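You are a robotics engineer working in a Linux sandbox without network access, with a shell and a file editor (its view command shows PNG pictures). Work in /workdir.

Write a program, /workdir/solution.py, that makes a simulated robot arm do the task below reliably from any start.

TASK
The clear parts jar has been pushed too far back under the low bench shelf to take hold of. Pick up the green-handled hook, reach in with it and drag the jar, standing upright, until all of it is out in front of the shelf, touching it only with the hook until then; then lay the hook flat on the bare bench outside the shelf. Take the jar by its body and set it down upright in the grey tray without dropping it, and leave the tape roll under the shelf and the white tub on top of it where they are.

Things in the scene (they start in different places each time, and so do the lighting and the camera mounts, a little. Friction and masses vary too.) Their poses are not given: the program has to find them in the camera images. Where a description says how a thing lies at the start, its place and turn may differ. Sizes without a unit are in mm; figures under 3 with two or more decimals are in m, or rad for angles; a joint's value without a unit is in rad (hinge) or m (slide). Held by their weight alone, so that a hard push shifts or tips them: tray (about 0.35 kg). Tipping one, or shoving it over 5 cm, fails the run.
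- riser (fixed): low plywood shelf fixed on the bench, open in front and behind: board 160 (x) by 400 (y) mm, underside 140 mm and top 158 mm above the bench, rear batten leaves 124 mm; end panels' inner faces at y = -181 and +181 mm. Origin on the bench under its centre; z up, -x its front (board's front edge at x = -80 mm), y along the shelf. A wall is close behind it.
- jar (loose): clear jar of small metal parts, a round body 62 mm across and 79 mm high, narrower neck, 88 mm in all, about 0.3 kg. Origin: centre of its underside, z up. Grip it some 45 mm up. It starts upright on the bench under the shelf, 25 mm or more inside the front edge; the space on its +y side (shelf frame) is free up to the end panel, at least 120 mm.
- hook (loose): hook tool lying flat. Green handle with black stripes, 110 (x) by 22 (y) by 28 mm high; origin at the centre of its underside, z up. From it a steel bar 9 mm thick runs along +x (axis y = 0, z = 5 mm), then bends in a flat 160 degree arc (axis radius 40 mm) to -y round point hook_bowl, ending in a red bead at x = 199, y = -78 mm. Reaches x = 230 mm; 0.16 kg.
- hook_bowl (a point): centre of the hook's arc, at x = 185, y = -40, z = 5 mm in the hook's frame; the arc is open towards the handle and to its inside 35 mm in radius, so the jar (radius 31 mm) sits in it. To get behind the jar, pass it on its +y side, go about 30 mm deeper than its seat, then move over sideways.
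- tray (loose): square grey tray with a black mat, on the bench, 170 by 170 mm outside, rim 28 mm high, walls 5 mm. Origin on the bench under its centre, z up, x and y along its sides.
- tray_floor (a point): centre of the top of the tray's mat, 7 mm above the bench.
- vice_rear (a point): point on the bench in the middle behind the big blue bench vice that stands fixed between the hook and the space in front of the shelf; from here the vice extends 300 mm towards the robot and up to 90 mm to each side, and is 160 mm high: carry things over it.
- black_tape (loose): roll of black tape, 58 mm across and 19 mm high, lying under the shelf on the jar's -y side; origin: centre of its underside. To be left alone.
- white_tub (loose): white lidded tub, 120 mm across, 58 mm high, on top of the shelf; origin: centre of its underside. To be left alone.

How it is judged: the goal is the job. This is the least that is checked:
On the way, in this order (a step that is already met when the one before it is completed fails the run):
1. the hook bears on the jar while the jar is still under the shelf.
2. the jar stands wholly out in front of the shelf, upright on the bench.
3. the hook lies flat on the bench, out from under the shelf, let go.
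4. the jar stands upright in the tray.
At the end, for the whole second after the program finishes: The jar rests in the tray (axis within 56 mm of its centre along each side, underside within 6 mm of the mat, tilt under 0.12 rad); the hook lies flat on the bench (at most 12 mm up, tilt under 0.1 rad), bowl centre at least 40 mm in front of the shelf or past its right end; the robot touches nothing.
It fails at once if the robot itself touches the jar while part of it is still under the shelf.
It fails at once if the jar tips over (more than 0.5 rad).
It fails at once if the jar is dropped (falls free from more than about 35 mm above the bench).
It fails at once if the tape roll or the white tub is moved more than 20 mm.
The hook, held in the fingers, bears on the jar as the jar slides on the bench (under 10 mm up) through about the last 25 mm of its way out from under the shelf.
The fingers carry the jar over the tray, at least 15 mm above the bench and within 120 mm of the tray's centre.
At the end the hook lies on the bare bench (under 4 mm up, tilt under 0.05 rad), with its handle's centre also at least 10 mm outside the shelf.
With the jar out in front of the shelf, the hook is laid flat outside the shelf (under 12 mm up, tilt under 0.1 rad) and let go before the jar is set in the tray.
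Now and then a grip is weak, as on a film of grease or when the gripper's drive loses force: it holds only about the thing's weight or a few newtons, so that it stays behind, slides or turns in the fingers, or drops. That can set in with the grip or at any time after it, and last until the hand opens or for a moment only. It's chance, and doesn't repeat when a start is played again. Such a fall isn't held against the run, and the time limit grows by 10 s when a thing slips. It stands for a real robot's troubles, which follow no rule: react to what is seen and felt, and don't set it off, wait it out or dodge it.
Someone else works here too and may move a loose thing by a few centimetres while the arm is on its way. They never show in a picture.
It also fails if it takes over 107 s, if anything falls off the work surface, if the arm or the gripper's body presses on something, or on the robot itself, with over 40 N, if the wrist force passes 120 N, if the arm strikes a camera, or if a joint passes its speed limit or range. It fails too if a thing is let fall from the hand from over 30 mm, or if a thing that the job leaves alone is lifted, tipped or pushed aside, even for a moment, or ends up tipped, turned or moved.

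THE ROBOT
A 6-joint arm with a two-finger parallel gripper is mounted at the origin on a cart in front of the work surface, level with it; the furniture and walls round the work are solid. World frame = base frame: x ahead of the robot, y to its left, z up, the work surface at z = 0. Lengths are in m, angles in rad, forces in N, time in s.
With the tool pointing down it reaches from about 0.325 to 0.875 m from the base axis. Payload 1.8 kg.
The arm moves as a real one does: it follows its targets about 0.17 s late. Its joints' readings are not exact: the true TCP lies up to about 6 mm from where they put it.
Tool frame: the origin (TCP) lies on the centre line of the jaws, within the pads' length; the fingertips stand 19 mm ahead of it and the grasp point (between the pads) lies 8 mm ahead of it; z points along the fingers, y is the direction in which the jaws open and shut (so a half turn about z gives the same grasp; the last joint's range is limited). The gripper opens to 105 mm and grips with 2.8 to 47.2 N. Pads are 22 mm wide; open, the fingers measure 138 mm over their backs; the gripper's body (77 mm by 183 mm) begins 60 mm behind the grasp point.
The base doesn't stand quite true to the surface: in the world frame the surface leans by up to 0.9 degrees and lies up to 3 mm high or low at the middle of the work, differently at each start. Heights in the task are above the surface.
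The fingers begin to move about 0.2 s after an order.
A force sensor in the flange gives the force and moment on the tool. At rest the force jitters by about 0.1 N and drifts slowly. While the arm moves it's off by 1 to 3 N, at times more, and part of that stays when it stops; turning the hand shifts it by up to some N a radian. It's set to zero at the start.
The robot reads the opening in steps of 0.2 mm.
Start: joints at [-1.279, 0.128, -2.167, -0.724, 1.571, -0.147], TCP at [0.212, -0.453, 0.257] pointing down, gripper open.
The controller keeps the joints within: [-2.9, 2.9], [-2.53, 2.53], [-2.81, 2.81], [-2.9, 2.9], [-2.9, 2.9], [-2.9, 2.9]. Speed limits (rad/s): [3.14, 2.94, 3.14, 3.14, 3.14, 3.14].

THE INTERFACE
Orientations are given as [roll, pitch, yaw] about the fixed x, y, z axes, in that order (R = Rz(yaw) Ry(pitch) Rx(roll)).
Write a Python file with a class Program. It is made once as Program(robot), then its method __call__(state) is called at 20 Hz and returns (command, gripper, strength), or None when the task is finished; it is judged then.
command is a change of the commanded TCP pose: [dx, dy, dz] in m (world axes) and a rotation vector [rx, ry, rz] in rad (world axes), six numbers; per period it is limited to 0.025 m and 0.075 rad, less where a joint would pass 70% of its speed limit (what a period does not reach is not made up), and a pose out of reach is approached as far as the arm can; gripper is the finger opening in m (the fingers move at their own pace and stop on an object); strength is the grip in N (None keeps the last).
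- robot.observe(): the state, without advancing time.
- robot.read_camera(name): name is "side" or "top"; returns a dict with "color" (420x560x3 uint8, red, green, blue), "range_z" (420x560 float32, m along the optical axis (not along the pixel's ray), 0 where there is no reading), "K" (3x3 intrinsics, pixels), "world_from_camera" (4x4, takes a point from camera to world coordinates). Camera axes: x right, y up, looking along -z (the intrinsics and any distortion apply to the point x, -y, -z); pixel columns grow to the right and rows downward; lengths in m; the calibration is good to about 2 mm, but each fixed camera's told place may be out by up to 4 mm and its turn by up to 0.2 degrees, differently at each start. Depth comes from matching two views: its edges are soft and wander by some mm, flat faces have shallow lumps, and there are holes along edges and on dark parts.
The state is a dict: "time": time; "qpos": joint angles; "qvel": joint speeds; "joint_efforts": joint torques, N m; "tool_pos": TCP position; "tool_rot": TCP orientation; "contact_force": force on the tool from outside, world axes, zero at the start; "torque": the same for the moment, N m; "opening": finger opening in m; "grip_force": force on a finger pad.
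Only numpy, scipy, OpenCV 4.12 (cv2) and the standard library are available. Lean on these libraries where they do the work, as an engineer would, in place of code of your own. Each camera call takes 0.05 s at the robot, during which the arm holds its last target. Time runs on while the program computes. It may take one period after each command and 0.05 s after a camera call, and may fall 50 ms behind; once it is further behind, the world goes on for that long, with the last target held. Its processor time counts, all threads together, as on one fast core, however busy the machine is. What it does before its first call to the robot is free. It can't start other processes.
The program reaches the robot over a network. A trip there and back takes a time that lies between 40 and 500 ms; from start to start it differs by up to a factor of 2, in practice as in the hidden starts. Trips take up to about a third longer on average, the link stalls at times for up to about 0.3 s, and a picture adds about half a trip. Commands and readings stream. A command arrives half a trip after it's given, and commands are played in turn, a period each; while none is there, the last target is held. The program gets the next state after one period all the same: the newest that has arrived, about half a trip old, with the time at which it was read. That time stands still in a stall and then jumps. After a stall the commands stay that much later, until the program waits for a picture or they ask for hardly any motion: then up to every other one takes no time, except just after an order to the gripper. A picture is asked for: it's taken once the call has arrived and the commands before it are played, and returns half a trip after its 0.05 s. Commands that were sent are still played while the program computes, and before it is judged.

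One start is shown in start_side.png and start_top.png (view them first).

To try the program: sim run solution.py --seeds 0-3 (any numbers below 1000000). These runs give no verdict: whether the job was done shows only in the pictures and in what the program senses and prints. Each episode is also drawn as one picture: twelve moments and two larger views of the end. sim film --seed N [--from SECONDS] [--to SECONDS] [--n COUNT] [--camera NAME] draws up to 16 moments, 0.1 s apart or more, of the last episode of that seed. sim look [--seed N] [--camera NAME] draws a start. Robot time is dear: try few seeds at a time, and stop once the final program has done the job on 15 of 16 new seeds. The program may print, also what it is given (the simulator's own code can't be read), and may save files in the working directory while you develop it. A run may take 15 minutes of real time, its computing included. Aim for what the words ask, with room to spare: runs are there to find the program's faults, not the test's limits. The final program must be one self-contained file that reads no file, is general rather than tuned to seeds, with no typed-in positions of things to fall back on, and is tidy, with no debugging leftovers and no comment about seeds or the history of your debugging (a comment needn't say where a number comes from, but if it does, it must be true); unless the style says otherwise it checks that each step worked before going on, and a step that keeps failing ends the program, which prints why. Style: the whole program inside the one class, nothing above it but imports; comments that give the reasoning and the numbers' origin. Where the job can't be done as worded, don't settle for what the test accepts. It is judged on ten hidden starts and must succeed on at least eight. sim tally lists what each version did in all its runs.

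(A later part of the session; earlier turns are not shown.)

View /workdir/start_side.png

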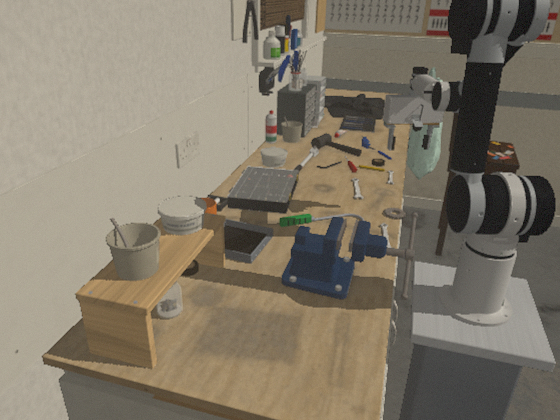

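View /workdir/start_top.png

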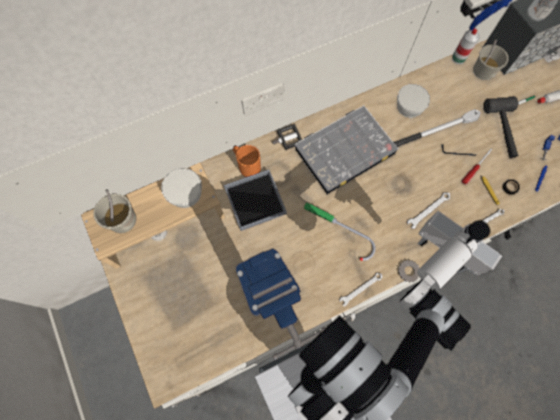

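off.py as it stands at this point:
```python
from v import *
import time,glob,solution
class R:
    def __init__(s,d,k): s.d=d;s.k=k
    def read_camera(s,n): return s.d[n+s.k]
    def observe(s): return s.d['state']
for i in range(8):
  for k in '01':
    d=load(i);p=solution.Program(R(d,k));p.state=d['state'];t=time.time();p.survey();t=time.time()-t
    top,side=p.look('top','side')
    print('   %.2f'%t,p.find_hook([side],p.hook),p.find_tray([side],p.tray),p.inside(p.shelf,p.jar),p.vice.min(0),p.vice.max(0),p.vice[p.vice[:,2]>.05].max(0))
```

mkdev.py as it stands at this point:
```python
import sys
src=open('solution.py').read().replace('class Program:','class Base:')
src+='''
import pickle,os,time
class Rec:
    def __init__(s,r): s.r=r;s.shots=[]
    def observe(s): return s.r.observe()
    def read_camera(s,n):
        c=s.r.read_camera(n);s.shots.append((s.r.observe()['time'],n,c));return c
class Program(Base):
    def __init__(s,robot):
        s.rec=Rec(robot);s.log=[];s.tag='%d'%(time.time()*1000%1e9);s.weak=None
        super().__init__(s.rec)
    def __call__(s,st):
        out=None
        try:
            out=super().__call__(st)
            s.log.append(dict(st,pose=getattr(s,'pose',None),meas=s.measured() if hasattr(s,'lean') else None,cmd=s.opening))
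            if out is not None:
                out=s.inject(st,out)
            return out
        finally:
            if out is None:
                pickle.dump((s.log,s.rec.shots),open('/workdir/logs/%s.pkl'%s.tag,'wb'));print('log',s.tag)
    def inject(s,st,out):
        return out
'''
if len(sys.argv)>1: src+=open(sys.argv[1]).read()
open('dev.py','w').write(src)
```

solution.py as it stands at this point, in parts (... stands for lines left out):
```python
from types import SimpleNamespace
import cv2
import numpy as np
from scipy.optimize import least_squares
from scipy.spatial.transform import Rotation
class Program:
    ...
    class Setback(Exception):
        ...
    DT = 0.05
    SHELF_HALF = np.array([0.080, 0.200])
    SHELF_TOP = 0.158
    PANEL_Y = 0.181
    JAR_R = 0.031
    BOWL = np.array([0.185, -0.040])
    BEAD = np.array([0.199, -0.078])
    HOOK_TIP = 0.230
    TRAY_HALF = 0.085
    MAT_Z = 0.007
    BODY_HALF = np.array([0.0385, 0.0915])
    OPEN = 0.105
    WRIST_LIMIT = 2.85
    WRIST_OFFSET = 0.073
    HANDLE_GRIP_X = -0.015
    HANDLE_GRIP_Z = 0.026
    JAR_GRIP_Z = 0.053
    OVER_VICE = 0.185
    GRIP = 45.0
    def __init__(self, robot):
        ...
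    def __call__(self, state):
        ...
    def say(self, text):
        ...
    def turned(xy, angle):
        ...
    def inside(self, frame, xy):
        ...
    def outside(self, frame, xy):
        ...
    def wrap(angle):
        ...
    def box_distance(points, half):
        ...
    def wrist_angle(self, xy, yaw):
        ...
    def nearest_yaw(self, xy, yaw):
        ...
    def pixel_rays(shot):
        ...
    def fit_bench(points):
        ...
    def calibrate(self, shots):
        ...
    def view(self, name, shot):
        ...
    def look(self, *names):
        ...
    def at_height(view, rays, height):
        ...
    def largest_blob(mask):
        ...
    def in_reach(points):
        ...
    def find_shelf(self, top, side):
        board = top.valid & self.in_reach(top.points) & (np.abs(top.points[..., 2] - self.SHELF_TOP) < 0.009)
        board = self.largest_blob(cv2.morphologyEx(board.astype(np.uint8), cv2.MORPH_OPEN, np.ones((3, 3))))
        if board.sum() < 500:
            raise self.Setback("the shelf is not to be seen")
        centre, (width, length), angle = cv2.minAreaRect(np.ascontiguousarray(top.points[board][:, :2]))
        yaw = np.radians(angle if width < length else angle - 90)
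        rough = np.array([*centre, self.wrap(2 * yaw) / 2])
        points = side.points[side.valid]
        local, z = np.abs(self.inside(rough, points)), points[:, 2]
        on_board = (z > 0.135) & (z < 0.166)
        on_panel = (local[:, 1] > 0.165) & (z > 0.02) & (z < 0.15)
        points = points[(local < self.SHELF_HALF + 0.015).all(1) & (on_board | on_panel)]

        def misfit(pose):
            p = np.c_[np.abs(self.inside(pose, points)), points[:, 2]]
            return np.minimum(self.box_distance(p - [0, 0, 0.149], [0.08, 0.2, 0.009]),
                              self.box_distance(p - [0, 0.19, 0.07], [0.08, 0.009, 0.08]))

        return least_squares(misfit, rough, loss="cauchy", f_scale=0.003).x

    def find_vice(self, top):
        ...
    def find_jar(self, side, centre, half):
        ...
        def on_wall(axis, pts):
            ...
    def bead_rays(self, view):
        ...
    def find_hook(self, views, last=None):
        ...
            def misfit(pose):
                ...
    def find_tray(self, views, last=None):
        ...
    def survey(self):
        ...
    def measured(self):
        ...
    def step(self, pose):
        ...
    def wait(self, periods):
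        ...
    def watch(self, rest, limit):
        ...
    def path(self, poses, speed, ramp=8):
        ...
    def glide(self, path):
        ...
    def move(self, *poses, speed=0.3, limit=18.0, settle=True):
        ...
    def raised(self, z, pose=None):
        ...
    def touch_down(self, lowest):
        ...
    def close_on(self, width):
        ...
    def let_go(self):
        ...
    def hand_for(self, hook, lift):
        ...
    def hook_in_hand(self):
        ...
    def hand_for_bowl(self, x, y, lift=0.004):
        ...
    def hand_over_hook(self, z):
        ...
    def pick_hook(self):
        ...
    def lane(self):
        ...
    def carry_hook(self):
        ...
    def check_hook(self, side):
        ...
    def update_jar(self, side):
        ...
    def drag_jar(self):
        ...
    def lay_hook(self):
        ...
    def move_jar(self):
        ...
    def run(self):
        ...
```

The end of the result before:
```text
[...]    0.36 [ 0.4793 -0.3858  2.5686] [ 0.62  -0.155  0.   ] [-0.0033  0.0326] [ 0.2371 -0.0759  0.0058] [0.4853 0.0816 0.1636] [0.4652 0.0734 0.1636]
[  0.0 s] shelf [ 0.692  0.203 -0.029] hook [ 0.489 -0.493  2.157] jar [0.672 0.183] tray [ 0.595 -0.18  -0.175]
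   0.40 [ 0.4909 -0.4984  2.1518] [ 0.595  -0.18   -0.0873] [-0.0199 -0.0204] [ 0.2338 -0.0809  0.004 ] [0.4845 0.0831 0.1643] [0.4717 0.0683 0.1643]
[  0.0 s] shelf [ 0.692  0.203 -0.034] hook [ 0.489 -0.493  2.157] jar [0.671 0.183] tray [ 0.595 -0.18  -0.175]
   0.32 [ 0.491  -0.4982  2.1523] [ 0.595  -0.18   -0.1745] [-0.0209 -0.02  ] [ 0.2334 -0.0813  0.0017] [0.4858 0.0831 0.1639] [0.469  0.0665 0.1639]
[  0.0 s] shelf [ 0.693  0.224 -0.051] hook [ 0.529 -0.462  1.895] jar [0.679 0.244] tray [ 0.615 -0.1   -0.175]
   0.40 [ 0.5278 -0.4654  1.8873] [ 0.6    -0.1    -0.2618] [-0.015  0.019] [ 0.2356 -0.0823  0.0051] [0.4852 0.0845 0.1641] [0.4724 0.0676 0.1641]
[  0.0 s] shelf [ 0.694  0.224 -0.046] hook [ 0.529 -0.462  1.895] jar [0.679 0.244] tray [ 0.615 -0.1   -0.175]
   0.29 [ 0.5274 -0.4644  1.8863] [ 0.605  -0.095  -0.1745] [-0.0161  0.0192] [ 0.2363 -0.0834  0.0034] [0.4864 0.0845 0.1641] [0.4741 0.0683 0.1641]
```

```bash
cd /workdir; python3 - <<'E'
s=open('solution.py').read()
a=s.index("        board = top.valid & self.in_reach");b=s.index("        if board.sum() < 500")
s=s[:a]+'''        height = top.points[..., 2] - self.SHELF_TOP
        near = top.valid & self.in_reach(top.points)
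        board = cv2.morphologyEx((near & (np.abs(height) < 0.009)).astype(np.uint8), cv2.MORPH_OPEN, np.ones((3, 3))) > 0
        loaded = board | (near & (height > 0) & (height < 0.07))
        loaded = cv2.morphologyEx(loaded.astype(np.uint8), cv2.MORPH_CLOSE, np.ones((7, 7)))
        labels = cv2.connectedComponents(loaded)[1]
        board &= labels == np.bincount(labels[board], minlength=1).argmax()
'''+s[b:]
open('solution.py','w').write(s)
E
python3 off.py | grep shelf; python3 mkdev.py; sim run dev.py --seeds 0-1
```

```text
[  0.0 s] shelf [ 0.705  0.181 -0.066] hook [ 0.38  -0.358 -0.843] jar [0.708 0.203] tray [ 0.64  -0.175  0.   ]
[  0.0 s] shelf [ 0.705  0.181 -0.07 ] hook [ 0.38  -0.358 -0.842] jar [0.71  0.204] tray [ 0.64  -0.175  0.   ]
[  0.0 s] shelf [0.743 0.185 0.068] hook [ 0.366 -0.387  0.904] jar [0.731 0.17 ] tray [ 0.685 -0.145  0.175]
[  0.0 s] shelf [0.742 0.185 0.069] hook [ 0.366 -0.387  0.904] jar [0.73  0.171] tray [ 0.685 -0.145  0.175]
[  0.0 s] shelf [ 0.711  0.273 -0.066] hook [ 0.399 -0.243 -0.96 ] jar [0.706 0.267] tray [ 0.62  -0.115  0.087]
[  0.0 s] shelf [ 0.71   0.256 -0.073] hook [ 0.399 -0.243 -0.96 ] jar [0.707 0.269] tray [ 0.62  -0.115  0.087]
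[  0.0 s] shelf [0.662 0.154 0.009] hook [ 0.413 -0.373  1.58 ] jar [0.64  0.142] tray [ 0.615 -0.19   0.   ]
[  0.0 s] shelf [0.661 0.154 0.003] hook [ 0.413 -0.373  1.58 ] jar [0.643 0.144] tray [ 0.615 -0.185  0.   ]
[  0.0 s] shelf [ 0.736  0.218 -0.07 ] hook [ 0.509 -0.258 -2.211] jar [0.727 0.198] tray [ 0.645 -0.095 -0.175]
[  0.0 s] shelf [ 0.736  0.218 -0.07 ] hook [ 0.509 -0.258 -2.211] jar [0.73 0.2 ] tray [ 0.645 -0.095 -0.175]
[  0.0 s] shelf [ 0.667  0.237 -0.015] hook [ 0.481 -0.385  2.569] jar [0.665 0.27 ] tray [ 0.63  -0.13  -0.175]
[  0.0 s] shelf [ 0.667  0.237 -0.01 ] hook [ 0.481 -0.385  2.569] jar [0.664 0.27 ] tray [ 0.63  -0.13  -0.175]
[  0.0 s] shelf [ 0.692  0.203 -0.029] hook [ 0.489 -0.493  2.157] jar [0.672 0.183] tray [ 0.595 -0.18  -0.175]
[  0.0 s] shelf [ 0.692  0.203 -0.034] hook [ 0.489 -0.493  2.157] jar [0.671 0.183] tray [ 0.595 -0.18  -0.175]
[  0.0 s] shelf [ 0.693  0.224 -0.051] hook [ 0.529 -0.462  1.895] jar [0.679 0.244] tray [ 0.615 -0.1   -0.175]
[  0.0 s] shelf [ 0.694  0.224 -0.046] hook [ 0.529 -0.462  1.895] jar [0.679 0.244] tray [ 0.615 -0.1   -0.175]
seed 0: ran (45.98 s, 0.38 s of it while the program computed)
  peaks (forces smoothed over 0.04 s; joint_speed as a share of its limit): {'wrist_N': 24.64, 'joint_speed': 0.38}
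  printed:
    [  0.0 s] shelf [ 0.705  0.181 -0.072] hook [ 0.38  -0.358 -0.842] jar [0.709 0.203] tray [ 0.64  -0.175  0.   ]
    [  3.8 s] hook [ 0.377 -0.359 -0.832] shift [0.003 0.001]
    [ 13.6 s] touch 0.0013
    [ 13.9 s] in hand [ 0.382  0.361 -0.075] expected [ 0.382  0.361 -0.072] shift [-0.0005  0.0004]
    [ 13.9 s] jar [0.70922458 0.2031811 ]
    [ 17.3 s] jar None
    [ 23.5 s] expected jar [0.53913808 0.21550218]
    [ 23.9 s] jar [0.54345709 0.21425875]
    [ 28.4 s] touch 0.0001
    [ 32.7 s] hook [ 0.36010794  0.37196172 -0.07257316] [ 0.35944308  0.37296868 -0.07231375]
    [ 32.7 s] jar [0.54569632 0.21614031]
    [ 32.7 s] tray [ 6.40000000e-01 -1.75000000e-01  1.11022302e-16]
    [ 39.3 s] tray [ 6.30000000e-01 -1.70000000e-01  1.11022302e-16]
    [ 42.1 s] touch 0.0069
    [ 44.6 s] done
    log 218806657
seed 1: ran (9.49 s, 0.21 s of it while the program computed)
  peaks (forces smoothed over 0.04 s; joint_speed as a share of its limit): {'wrist_N': 2.01, 'joint_speed': 0.35}
  printed:
    [  0.0 s] shelf [0.742 0.185 0.067] hook [ 0.366 -0.387  0.905] jar [0.73 0.17] tray [ 0.685 -0.145  0.175]
    [  4.7 s] hook [ 0.366 -0.392  0.902] shift [0.005 0.006]
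    [  8.0 s] giving up: the fingers have lost their hold
    log 218806588
seed 0 drawn, picture: /workdir/pics/film_10_0.png
seed 1 drawn, picture: /workdir/pics/film_10_1.png
2 run
```

View /workdir/pics/film_10_0.png

View /workdir/pics/film_10_1.png

```bash
cd /workdir; cat > tr.py <<'E'
import pickle,sys,numpy as np
np.set_printoptions(precision=3,suppress=True,linewidth=200,floatmode='fixed',sign=' ')
log,shots=pickle.load(open('logs/%s.pkl'%sys.argv[1],'rb'))
a,b=float(sys.argv[2]),float(sys.argv[3]);k=int(sys.argv[4]) if len(sys.argv)>4 else 1
for s in [s for s in log if a<=s['time']<=b][::k]:
    y=s['meas'][3];c,n=np.cos(y),np.sin(y);R=np.array([[c,n,0],[-n,c,0],[0,0,1]])
    print('%5.2f'%s['time'],s['meas'],'dz %6.1f'%((s['pose'][2]-s['meas'][2])*1e3),'F',(R@s['contact_force']).round(1),'T',R@s['torque'],'o %.1f g %.1f'%(s['opening']*1e3,s['grip_force']))
E
python3 tr.py 218806588 6 9; echo; python3 tr.py 218806657 5 14 2
```

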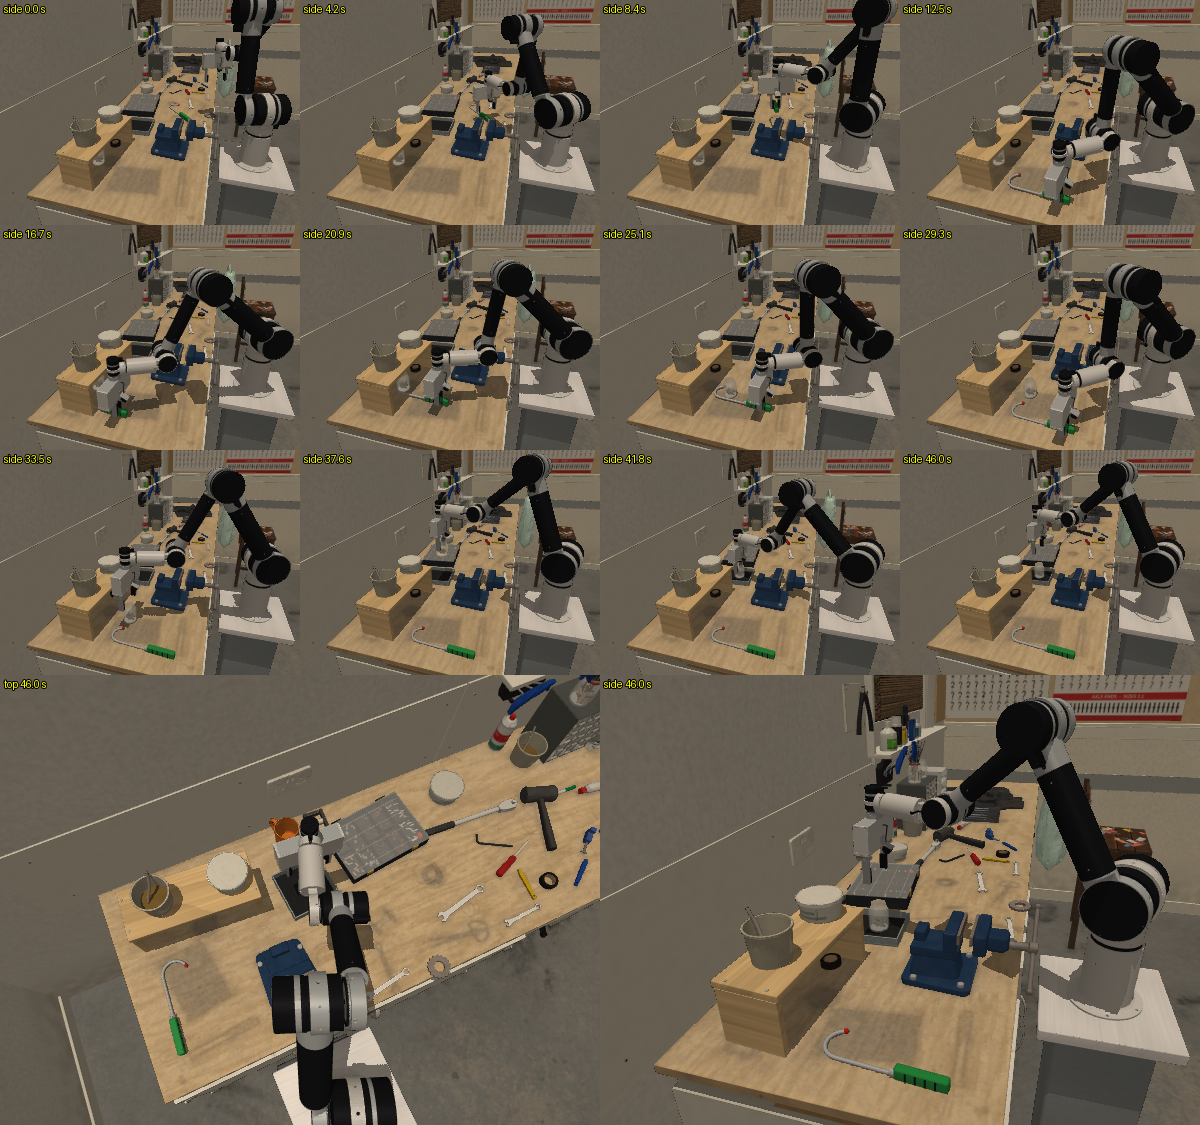

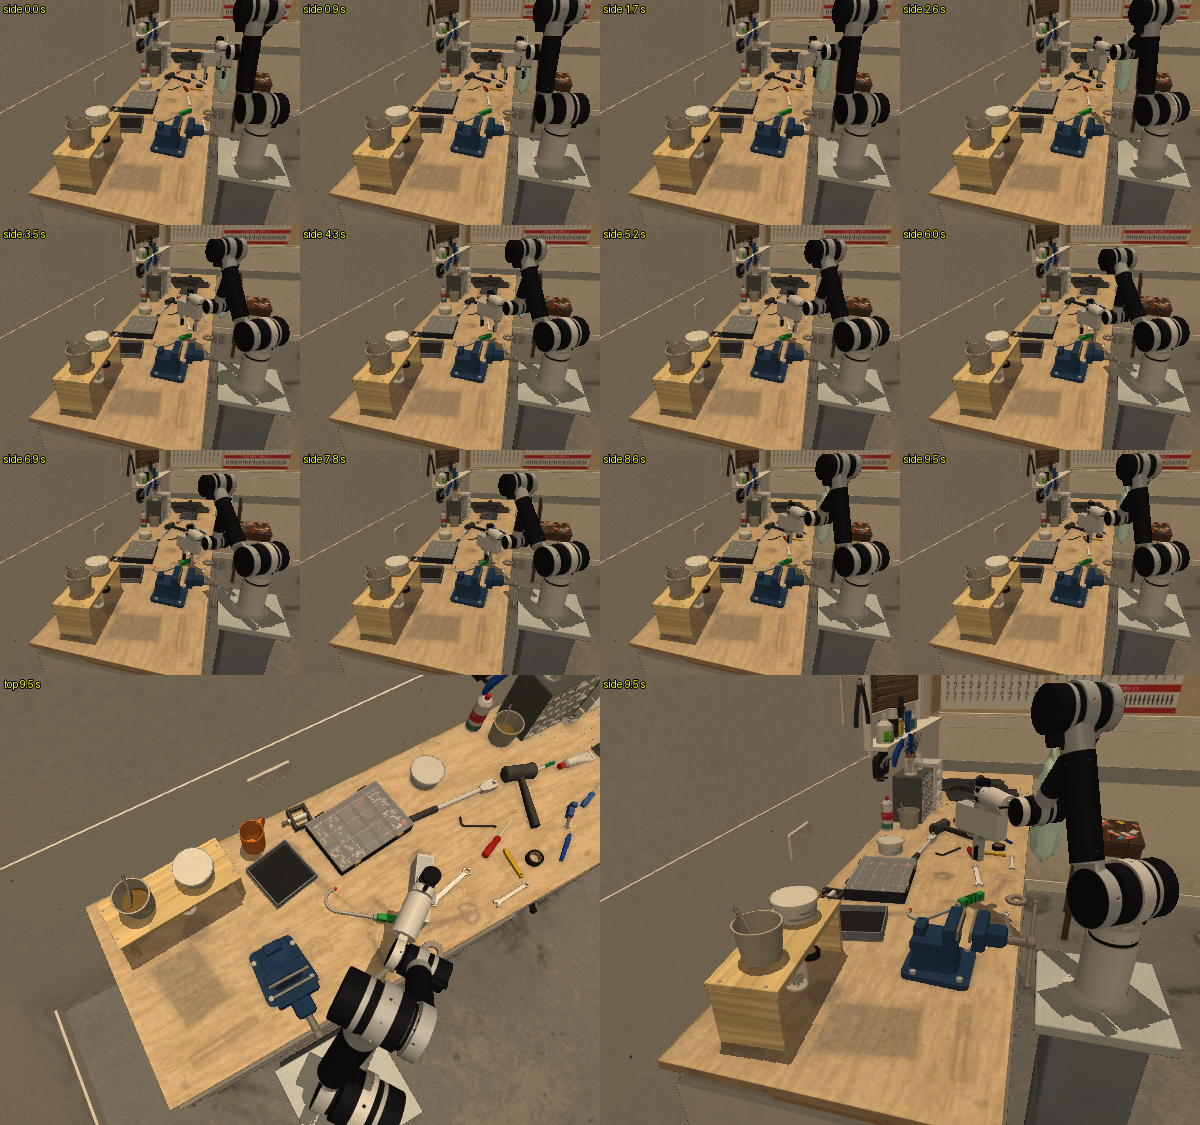

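```text
 6.01 [ 0.356 -0.396  0.030  0.907] dz   -3.9 F [ 6.500  6.300 -0.100] T [ 0.025 -0.070  0.132] o 104.9 g 0.0
 6.05 [ 0.357 -0.396  0.029  0.907] dz   -2.6 F [ 6.700  5.800  0.200] T [ 0.013 -0.070  0.116] o 104.9 g 0.0
 6.10 [ 0.357 -0.397  0.028  0.907] dz   -1.5 F [ 6.700  6.300  0.300] T [ 0.028 -0.058  0.115] o 104.9 g 0.0
 6.15 [ 0.357 -0.397  0.027  0.907] dz   -0.9 F [ 6.700  6.300 -0.100] T [ 0.041 -0.063  0.136] o 104.9 g 0.0
 6.20 [ 0.358 -0.397  0.027  0.907] dz   -0.7 F [ 6.800  6.600  0.200] T [ 0.038 -0.075  0.121] o 104.9 g 0.0
 6.25 [ 0.358 -0.398  0.027  0.907] dz   -0.8 F [ 6.800  6.600  0.300] T [ 0.036 -0.053  0.122] o 104.9 g 0.0
 6.29 [ 0.358 -0.398  0.027  0.907] dz   -1.1 F [ 6.800  6.400 -0.000] T [ 0.028 -0.059  0.139] o 104.9 g 0.0
 6.34 [ 0.358 -0.398  0.027  0.907] dz   -1.2 F [ 6.600  6.900 -0.100] T [ 0.040 -0.061  0.143] o 104.9 g 0.0
 6.38 [ 0.358 -0.398  0.027  0.907] dz   -1.3 F [ 6.500  6.700 -0.200] T [ 0.038 -0.063  0.135] o 104.9 g 0.0
 6.43 [ 0.358 -0.398  0.027  0.907] dz   -1.3 F [ 7.100  6.500  0.200] T [ 0.034 -0.067  0.115] o 104.9 g 0.0
 6.47 [ 0.358 -0.398  0.027  0.907] dz   -1.3 F [ 6.900  6.300  0.100] T [ 0.037 -0.066  0.137] o 104.9 g 0.0
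 6.56 [ 0.358 -0.398  0.027  0.907] dz   -1.3 F [ 6.500  6.000 -0.000] T [ 0.038 -0.050  0.122] o 104.9 g 0.0
 6.61 [ 0.358 -0.398  0.027  0.907] dz   -1.4 F [ 6.700  6.400 -0.100] T [ 0.044 -0.061  0.128] o 104.7 g 0.0
 6.66 [ 0.358 -0.398  0.027  0.907] dz   -1.4 F [ 6.500  6.500 -0.200] T [ 0.048 -0.057  0.133] o 99.7 g 0.0
 6.71 [ 0.358 -0.398  0.027  0.907] dz   -1.4 F [ 6.600  6.600  0.100] T [ 0.028 -0.050  0.137] o 91.9 g 0.0
 6.76 [ 0.358 -0.399  0.027  0.907] dz   -1.4 F [ 6.700  6.600  0.100] T [ 0.043 -0.072  0.122] o 82.8 g 0.0
 6.76 [ 0.358 -0.399  0.027  0.907] dz   -1.4 F [ 6.700  6.600  0.100] T [ 0.043 -0.072  0.122] o 82.8 g 0.0
 6.80 [ 0.358 -0.399  0.027  0.907] dz   -1.4 F [ 6.800  6.600 -0.600] T [ 0.052 -0.064  0.128] o 75.0 g 0.0
 6.90 [ 0.358 -0.399  0.027  0.905] dz   -0.9 F [ 6.700  6.400 -0.200] T [ 0.045 -0.063  0.123] o 56.1 g 0.0
 6.94 [ 0.357 -0.399  0.027  0.905] dz   -0.7 F [ 7.100  6.200 -0.100] T [ 0.034 -0.066  0.132] o 48.0 g 0.0
 6.99 [ 0.357 -0.399  0.027  0.905] dz   -0.6 F [ 7.000  6.200 -0.100] T [ 0.040 -0.066  0.133] o 38.6 g 0.0
 7.06 [ 0.357 -0.399  0.027  0.905] dz   -0.5 F [ 7.900  4.900  1.700] T [-0.140 -0.115  0.137] o 25.7 g 0.3
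 7.09 [ 0.357 -0.399  0.027  0.905] dz   -0.6 F [ 7.400  8.000  1.800] T [ 0.419 -0.163  0.307] o 21.7 g 44.9
 7.14 [ 0.357 -0.399  0.027  0.905] dz   -0.6 F [ 6.900  5.800  0.800] T [ 0.034 -0.081  0.118] o 21.7 g 44.9
 7.19 [ 0.357 -0.399  0.027  0.905] dz   -0.6 F [ 6.600  6.300  0.900] T [ 0.035 -0.101  0.119] o 21.7 g 44.9
 7.26 [ 0.357 -0.399  0.027  0.905] dz   -0.6 F [ 6.800  6.000  0.700] T [ 0.034 -0.082  0.129] o 21.7 g 44.9
 7.31 [ 0.357 -0.399  0.027  0.905] dz   -0.2 F [ 6.900  6.600  1.400] T [ 0.143 -0.030  0.141] o 21.9 g 19.0
 7.33 [ 0.357 -0.399  0.027  0.905] dz    1.6 F [ 6.700  6.300  1.000] T [ 0.148 -0.042  0.155] o 21.9 g 11.9
 7.38 [ 0.357 -0.399  0.027  0.905] dz    5.8 F [ 6.700  6.700  0.700] T [ 0.138 -0.045  0.139] o 21.9 g 8.1
 7.45 [ 0.357 -0.399  0.027  0.905] dz   13.3 F [ 6.600  6.300  0.700] T [ 0.140 -0.036  0.153] o 21.9 g 7.7
 7.49 [ 0.357 -0.399  0.027  0.905] dz   24.1 F [ 6.500  6.500  0.600] T [ 0.141 -0.017  0.140] o 21.9 g 7.6
 7.54 [ 0.357 -0.399  0.027  0.905] dz   37.3 F [ 6.400  6.400  0.700] T [ 0.154 -0.012  0.133] o 21.9 g 7.6
 7.59 [ 0.357 -0.399  0.027  0.905] dz   51.9 F [ 6.400  6.500  0.800] T [ 0.143 -0.036  0.144] o 21.9 g 7.6
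 7.65 [ 0.357 -0.399  0.027  0.905] dz   66.9 F [ 6.600  6.400  0.800] T [ 0.144 -0.030  0.143] o 21.9 g 7.6
 7.70 [ 0.357 -0.399  0.027  0.905] dz   81.9 F [ 6.400  6.000 -0.300] T [ 0.108 -0.028  0.142] o 21.9 g 7.6
 7.75 [ 0.357 -0.399  0.027  0.905] dz   96.1 F [ 5.800  5.100 -0.600] T [-0.022 -0.037  0.095] o 21.9 g 7.6
 7.81 [ 0.357 -0.399  0.031  0.905] dz  107.4 F [ 6.800  6.600 -1.800] T [ 0.047 -0.070  0.112] o 21.9 g 7.6
 7.86 [ 0.357 -0.399  0.038  0.905] dz  115.1 F [ 6.400  6.700 -2.500] T [ 0.094 -0.059  0.152] o 21.9 g 7.6
 7.90 [ 0.358 -0.400  0.047  0.905] dz  121.2 F [ 6.400  6.500 -1.100] T [ 0.050 -0.072  0.140] o 16.9 g 0.0
 7.95 [ 0.358 -0.402  0.060  0.905] dz  108.4 F [ 7.300  5.300  0.000] T [ 0.036 -0.064  0.135] o 5.8 g 0.0

 5.03 [ 0.368 -0.345  0.032 -0.843] dz   -6.2 F [-1.700 -1.600 -0.200] T [-0.063  0.051  0.021] o 104.9 g 0.0
 5.17 [ 0.369 -0.346  0.027 -0.842] dz   -1.0 F [-1.400 -2.500 -0.200] T [-0.051  0.060  0.000] o 104.9 g 0.0
 5.26 [ 0.370 -0.346  0.027 -0.842] dz   -0.6 F [-1.500 -1.800  0.300] T [-0.056  0.066  0.016] o 104.9 g 0.0
 5.35 [ 0.370 -0.346  0.027 -0.841] dz   -1.0 F [-1.900 -1.300  0.600] T [-0.057  0.065 -0.000] o 104.9 g 0.0
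 5.45 [ 0.370 -0.347  0.027 -0.841] dz   -1.2 F [-1.900 -1.600  0.200] T [-0.051  0.056  0.011] o 104.9 g 0.0
 5.53 [ 0.370 -0.347  0.027 -0.841] dz   -1.2 F [-1.700 -1.700 -0.300] T [-0.055  0.060  0.015] o 104.9 g 0.0
 5.67 [ 0.370 -0.347  0.027 -0.841] dz   -1.3 F [-1.800 -1.700  0.300] T [-0.044  0.057  0.010] o 104.3 g 0.0
 5.77 [ 0.370 -0.347  0.027 -0.841] dz   -1.3 F [-1.700 -1.600 -0.300] T [-0.048  0.065  0.008] o 90.2 g 0.0
 5.87 [ 0.370 -0.347  0.027 -0.841] dz   -1.3 F [-1.800 -1.600  0.200] T [-0.044  0.063  0.015] o 71.8 g 0.0
 5.97 [ 0.370 -0.347  0.027 -0.841] dz   -1.3 F [-1.700 -1.800  0.200] T [-0.056  0.062  0.019] o 52.9 g 0.0
 6.07 [ 0.370 -0.347  0.027 -0.841] dz   -1.3 F [-1.700 -1.600  0.300] T [-0.066  0.066  0.016] o 33.8 g 0.0
 6.17 [ 0.370 -0.347  0.027 -0.841] dz   -1.3 F [-2.300 -2.200  1.100] T [-0.122  0.097  0.003] o 21.7 g 45.0
 6.25 [ 0.370 -0.347  0.027 -0.842] dz   -1.2 F [-3.800 -1.600  5.900] T [ 0.006  0.432  0.021] o 21.7 g 45.0
 6.37 [ 0.370 -0.347  0.027 -0.841] dz   -0.9 F [-3.900 -1.700  6.600] T [ 0.011  0.511  0.017] o 21.7 g 45.0
 6.46 [ 0.370 -0.347  0.027 -0.841] dz    5.2 F [-3.800 -1.600  6.400] T [ 0.014  0.497  0.021] o 21.7 g 45.0
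 6.53 [ 0.370 -0.347  0.027 -0.842] dz   23.4 F [-3.800 -1.500  6.800] T [ 0.007  0.516  0.024] o 21.7 g 45.0
 6.66 [ 0.370 -0.347  0.027 -0.841] dz   51.3 F [-4.100 -1.500  6.700] T [ 0.023  0.516  0.022] o 21.7 g 45.0
 6.76 [ 0.370 -0.347  0.027 -0.842] dz   81.1 F [-2.000 -1.900 -1.700] T [-0.069  0.153  0.012] o 21.7 g 45.0
 6.87 [ 0.370 -0.347  0.035 -0.842] dz  103.4 F [-2.200 -1.500 -2.800] T [-0.046  0.180  0.014] o 21.7 g 45.0
 6.97 [ 0.372 -0.348  0.057 -0.842] dz  111.7 F [-1.700 -1.800 -2.600] T [-0.062  0.125  0.017] o 21.7 g 45.0
 7.07 [ 0.373 -0.349  0.086 -0.842] dz  107.8 F [-1.500 -1.900 -1.300] T [-0.050  0.098  0.014] o 21.7 g 45.0
 7.15 [ 0.372 -0.348  0.110 -0.842] dz   97.2 F [-1.700 -0.900 -0.300] T [-0.043  0.104  0.019] o 21.7 g 45.0
 7.26 [ 0.371 -0.347  0.138 -0.841] dz   72.7 F [-2.400 -1.400 -2.200] T [-0.043  0.148  0.021] o 21.7 g 45.0
 7.37 [ 0.371 -0.346  0.166 -0.849] dz   44.9 F [-1.400 -1.900 -1.600] T [-0.138  0.092  0.008] o 21.7 g 45.0
 7.47 [ 0.373 -0.341  0.190 -0.874] dz   20.9 F [-1.600 -2.500 -0.800] T [-0.146  0.044 -0.001] o 21.7 g 45.0
 7.56 [ 0.379 -0.328  0.205 -0.916] dz    6.2 F [-1.300 -1.700 -1.500] T [-0.120  0.123  0.010] o 21.7 g 45.0
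 7.67 [ 0.391 -0.306  0.214 -0.983] dz   -2.6 F [-0.900 -1.900 -2.000] T [-0.065  0.054  0.003] o 21.7 g 45.0
 7.77 [ 0.401 -0.280  0.214 -1.047] dz   -2.8 F [-0.900 -0.800 -1.500] T [-0.015  0.084 -0.000] o 21.7 g 45.0
 7.86 [ 0.409 -0.256  0.213 -1.106] dz   -1.8 F [ 0.500  0.500 -0.600] T [-0.005  0.049  0.004] o 21.7 g 45.0
 7.92 [ 0.412 -0.239  0.212 -1.138] dz   -0.8 F [-1.500  0.800 -0.700] T [ 0.031  0.042 -0.015] o 21.7 g 45.0
 8.07 [ 0.414 -0.195  0.210 -1.188] dz    0.9 F [-0.600  0.400 -1.700] T [ 0.054  0.034 -0.011] o 21.7 g 45.0
 8.16 [ 0.410 -0.169  0.211 -1.199] dz    0.5 F [ 0.400 -0.200 -1.700] T [ 0.037  0.038 -0.000] o 21.7 g 45.0
 8.26 [ 0.405 -0.139  0.211 -1.204] dz   -0.3 F [ 1.100  1.300 -1.700] T [ 0.009  0.048  0.004] o 21.7 g 45.0
 8.37 [ 0.398 -0.108  0.212 -1.206] dz   -0.8 F [ 1.300 -0.500 -1.900] T [ 0.006  0.049 -0.011] o 21.7 g 45.0
 8.47 [ 0.392 -0.078  0.212 -1.206] dz   -1.0 F [ 0.400 -0.500 -1.700] T [ 0.023  0.054 -0.001] o 21.7 g 45.0
 8.56 [ 0.386 -0.051  0.212 -1.205] dz   -1.4 F [ 1.000  0.200 -1.600] T [ 0.007  0.059  0.008] o 21.7 g 45.0
 8.67 [ 0.381 -0.020  0.213 -1.197] dz   -2.1 F [ 1.200 -0.200 -2.600] T [-0.019  0.071 -0.009] o 21.7 g 45.0
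 8.77 [ 0.377  0.010  0.214 -1.174] dz   -2.8 F [ 0.700  1.200 -1.900] T [-0.018  0.066 -0.002] o 21.7 g 45.0
 8.84 [ 0.376  0.033  0.214 -1.146] dz   -2.9 F [ 0.200  0.100 -2.100] T [ 0.041  0.033  0.001] o 21.7 g 45.0
 8.97 [ 0.371  0.070  0.213 -1.090] dz   -1.7 F [ 0.400 -2.000 -1.000] T [-0.071  0.101 -0.022] o 21.7 g 45.0
 9.05 [ 0.370  0.095  0.212 -1.049] dz   -1.4 F [-0.100 -2.000 -1.400] T [-0.039  0.100 -0.002] o 21.7 g 45.0
 9.17 [ 0.370  0.130  0.212 -0.990] dz   -1.1 F [-0.200 -0.900 -1.900] T [-0.030  0.095  0.014] o 21.7 g 45.0
 9.26 [ 0.369  0.157  0.212 -0.944] dz   -1.0 F [-0.700 -1.200 -1.400] T [-0.035  0.107  0.002] o 21.7 g 45.0
 9.35 [ 0.370  0.185  0.212 -0.897] dz   -1.4 F [-0.700 -1.100 -2.000] T [-0.058  0.096 -0.000] o 21.7 g 45.0
 9.45 [ 0.370  0.215  0.213 -0.847] dz   -2.2 F [-1.400 -1.500 -0.900] T [-0.078  0.126  0.004] o 21.7 g 45.0
 9.56 [ 0.371  0.248  0.214 -0.792] dz   -3.1 F [-1.400 -1.400 -1.700] T [-0.073  0.121  0.005] o 21.7 g 45.0
 9.64 [ 0.371  0.273  0.214 -0.749] dz   -3.0 F [ 0.100 -2.000 -1.000] T [-0.078  0.133  0.019] o 21.7 g 45.0
 9.77 [ 0.370  0.310  0.214 -0.684] dz   -3.0 F [-3.500 -1.900 -1.300] T [-0.065  0.188  0.031] o 21.7 g 45.0
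 9.87 [ 0.370  0.335  0.213 -0.618] dz   -5.8 F [-3.900 -2.200 -2.000] T [-0.027  0.221  0.028] o 21.7 g 45.0
 9.94 [ 0.369  0.348  0.213 -0.552] dz  -19.1 F [-4.600 -1.400 -2.500] T [-0.011  0.240  0.026] o 21.7 g 45.0
10.06 [ 0.369  0.357  0.212 -0.425] dz  -44.0 F [-4.600 -1.300 -1.600] T [-0.059  0.230  0.032] o 21.7 g 45.0
10.17 [ 0.368  0.360  0.212 -0.296] dz  -73.6 F [-6.100 -2.400 -1.300] T [-0.087  0.230  0.053] o 21.7 g 45.0
10.27 [ 0.369  0.361  0.209 -0.194] dz -100.7 F [-7.300 -3.800 -1.700] T [-0.147  0.313  0.068] o 21.7 g 45.0
10.36 [ 0.373  0.364  0.202 -0.131] dz -123.3 F [-6.400 -3.600  0.200] T [-0.068  0.261  0.071] o 21.7 g 45.0
10.47 [ 0.373  0.364  0.178 -0.096] dz -124.3 F [-6.200 -2.300 -0.700] T [-0.085  0.313  0.079] o 21.7 g 45.0
10.55 [ 0.373  0.364  0.153 -0.086] dz -113.7 F [-6.500 -3.100 -0.700] T [-0.098  0.317  0.079] o 21.7 g 45.0
10.63 [ 0.373  0.364  0.128 -0.082] dz  -91.4 F [-6.000 -4.400 -1.300] T [-0.109  0.304  0.051] o 21.7 g 45.0
10.77 [ 0.373  0.364  0.087 -0.080] dz  -51.1 F [-7.900 -3.600 -1.200] T [-0.087  0.319  0.048] o 21.7 g 45.0
10.85 [ 0.372  0.363  0.064 -0.080] dz  -28.4 F [-7.500 -3.700 -3.100] T [-0.071  0.297  0.062] o 21.7 g 45.0
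10.97 [ 0.369  0.361  0.043 -0.079] dz   -7.0 F [-7.000 -2.900 -2.900] T [-0.096  0.321  0.058] o 21.7 g 45.0
11.02 [ 0.368  0.360  0.039 -0.079] dz   -2.8 F [-7.100 -3.500 -2.700] T [-0.114  0.343  0.047] o 21.7 g 45.0
11.15 [ 0.369  0.361  0.038 -0.076] dz   -2.3 F [-7.400 -2.900 -1.700] T [-0.069  0.286  0.071] o 21.7 g 45.0
11.26 [ 0.369  0.362  0.039 -0.075] dz   -3.0 F [-7.600 -3.600 -1.700] T [-0.117  0.326  0.071] o 21.7 g 45.0
11.37 [ 0.369  0.362  0.039 -0.074] dz   -3.2 F [-7.800 -3.200 -1.800] T [-0.111  0.308  0.074] o 21.7 g 45.0
11.46 [ 0.369  0.363  0.039 -0.073] dz   -3.3 F [-7.100 -3.300 -1.800] T [-0.109  0.336  0.066] o 21.7 g 45.0
11.54 [ 0.369  0.362  0.039 -0.073] dz   -3.1 F [-7.200 -3.200 -2.100] T [-0.085  0.327  0.047] o 21.7 g 45.0
11.62 [ 0.368  0.362  0.038 -0.073] dz   -2.1 F [-7.600 -3.200 -1.200] T [-0.098  0.332  0.057] o 21.7 g 45.0
11.75 [ 0.368  0.361  0.037 -0.073] dz   -1.2 F [-6.900 -3.400 -1.500] T [-0.093  0.321  0.061] o 21.7 g 45.0
11.84 [ 0.368  0.361  0.037 -0.072] dz   -1.1 F [-7.200 -3.300 -1.600] T [-0.102  0.311  0.062] o 21.7 g 45.0
11.95 [ 0.367  0.361  0.037 -0.072] dz   -1.7 F [-6.900 -3.100 -2.000] T [-0.091  0.306  0.069] o 21.7 g 45.0
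12.07 [ 0.367  0.361  0.037 -0.072] dz   -2.7 F [-6.600 -3.400 -1.600] T [-0.086  0.305  0.049] o 21.7 g 45.0
12.13 [ 0.367  0.361  0.037 -0.072] dz   -3.7 F [-7.100 -3.100 -1.900] T [-0.110  0.325  0.051] o 21.7 g 45.0
12.26 [ 0.367  0.361  0.037 -0.072] dz   -4.5 F [-7.000 -2.900 -1.700] T [-0.099  0.312  0.056] o 21.7 g 45.0
12.34 [ 0.367  0.361  0.036 -0.072] dz   -5.0 F [-6.900 -2.900 -1.400] T [-0.080  0.307  0.065] o 21.7 g 45.0
12.46 [ 0.367  0.361  0.035 -0.072] dz   -4.5 F [-7.600 -2.800 -1.600] T [-0.092  0.314  0.058] o 21.7 g 45.0
12.57 [ 0.367  0.361  0.033 -0.072] dz   -4.2 F [-7.000 -2.500 -1.700] T [-0.091  0.303  0.057] o 21.7 g 45.0
12.65 [ 0.367  0.361  0.033 -0.072] dz   -4.5 F [-6.900 -2.800 -1.300] T [-0.093  0.308  0.059] o 21.7 g 45.0
12.77 [ 0.367  0.360  0.032 -0.072] dz   -4.5 F [-7.000 -3.000 -1.300] T [-0.084  0.308  0.068] o 21.7 g 45.0
12.87 [ 0.366  0.360  0.031 -0.072] dz   -4.5 F [-7.200 -3.100 -1.300] T [-0.085  0.295  0.061] o 21.7 g 45.0
12.97 [ 0.366  0.360  0.030 -0.072] dz   -4.3 F [-7.000 -3.400 -1.000] T [-0.091  0.297  0.060] o 21.7 g 45.0
13.05 [ 0.366  0.360  0.029 -0.072] dz   -4.4 F [-7.000 -3.200 -1.400] T [-0.089  0.306  0.051] o 21.7 g 45.0
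13.14 [ 0.366  0.360  0.028 -0.072] dz   -4.4 F [-6.900 -3.000 -0.700] T [-0.105  0.196  0.082] o 21.7 g 45.0
13.27 [ 0.367  0.361  0.027 -0.072] dz    0.0 F [-8.900 -4.100  4.700] T [-0.369  0.446  0.009] o 21.7 g 45.0
13.37 [ 0.368  0.361  0.027 -0.073] dz    0.0 F [-10.400  -5.000  11.700] T [-0.621  0.875  0.024] o 21.7 g 45.0
13.46 [ 0.368  0.362  0.027 -0.073] dz    0.0 F [-12.000  -5.600  17.800] T [-0.828  1.265  0.011] o 21.7 g 45.0
13.53 [ 0.369  0.362  0.027 -0.073] dz    0.0 F [-12.900  -5.900  22.600] T [-0.951  1.555 -0.006] o 21.7 g 45.0
13.97 [ 0.369  0.362  0.027 -0.073] dz    0.4 F [-7.700 -2.100 10.200] T [ 0.002  0.553  0.018] o 21.7 g 45.0
```

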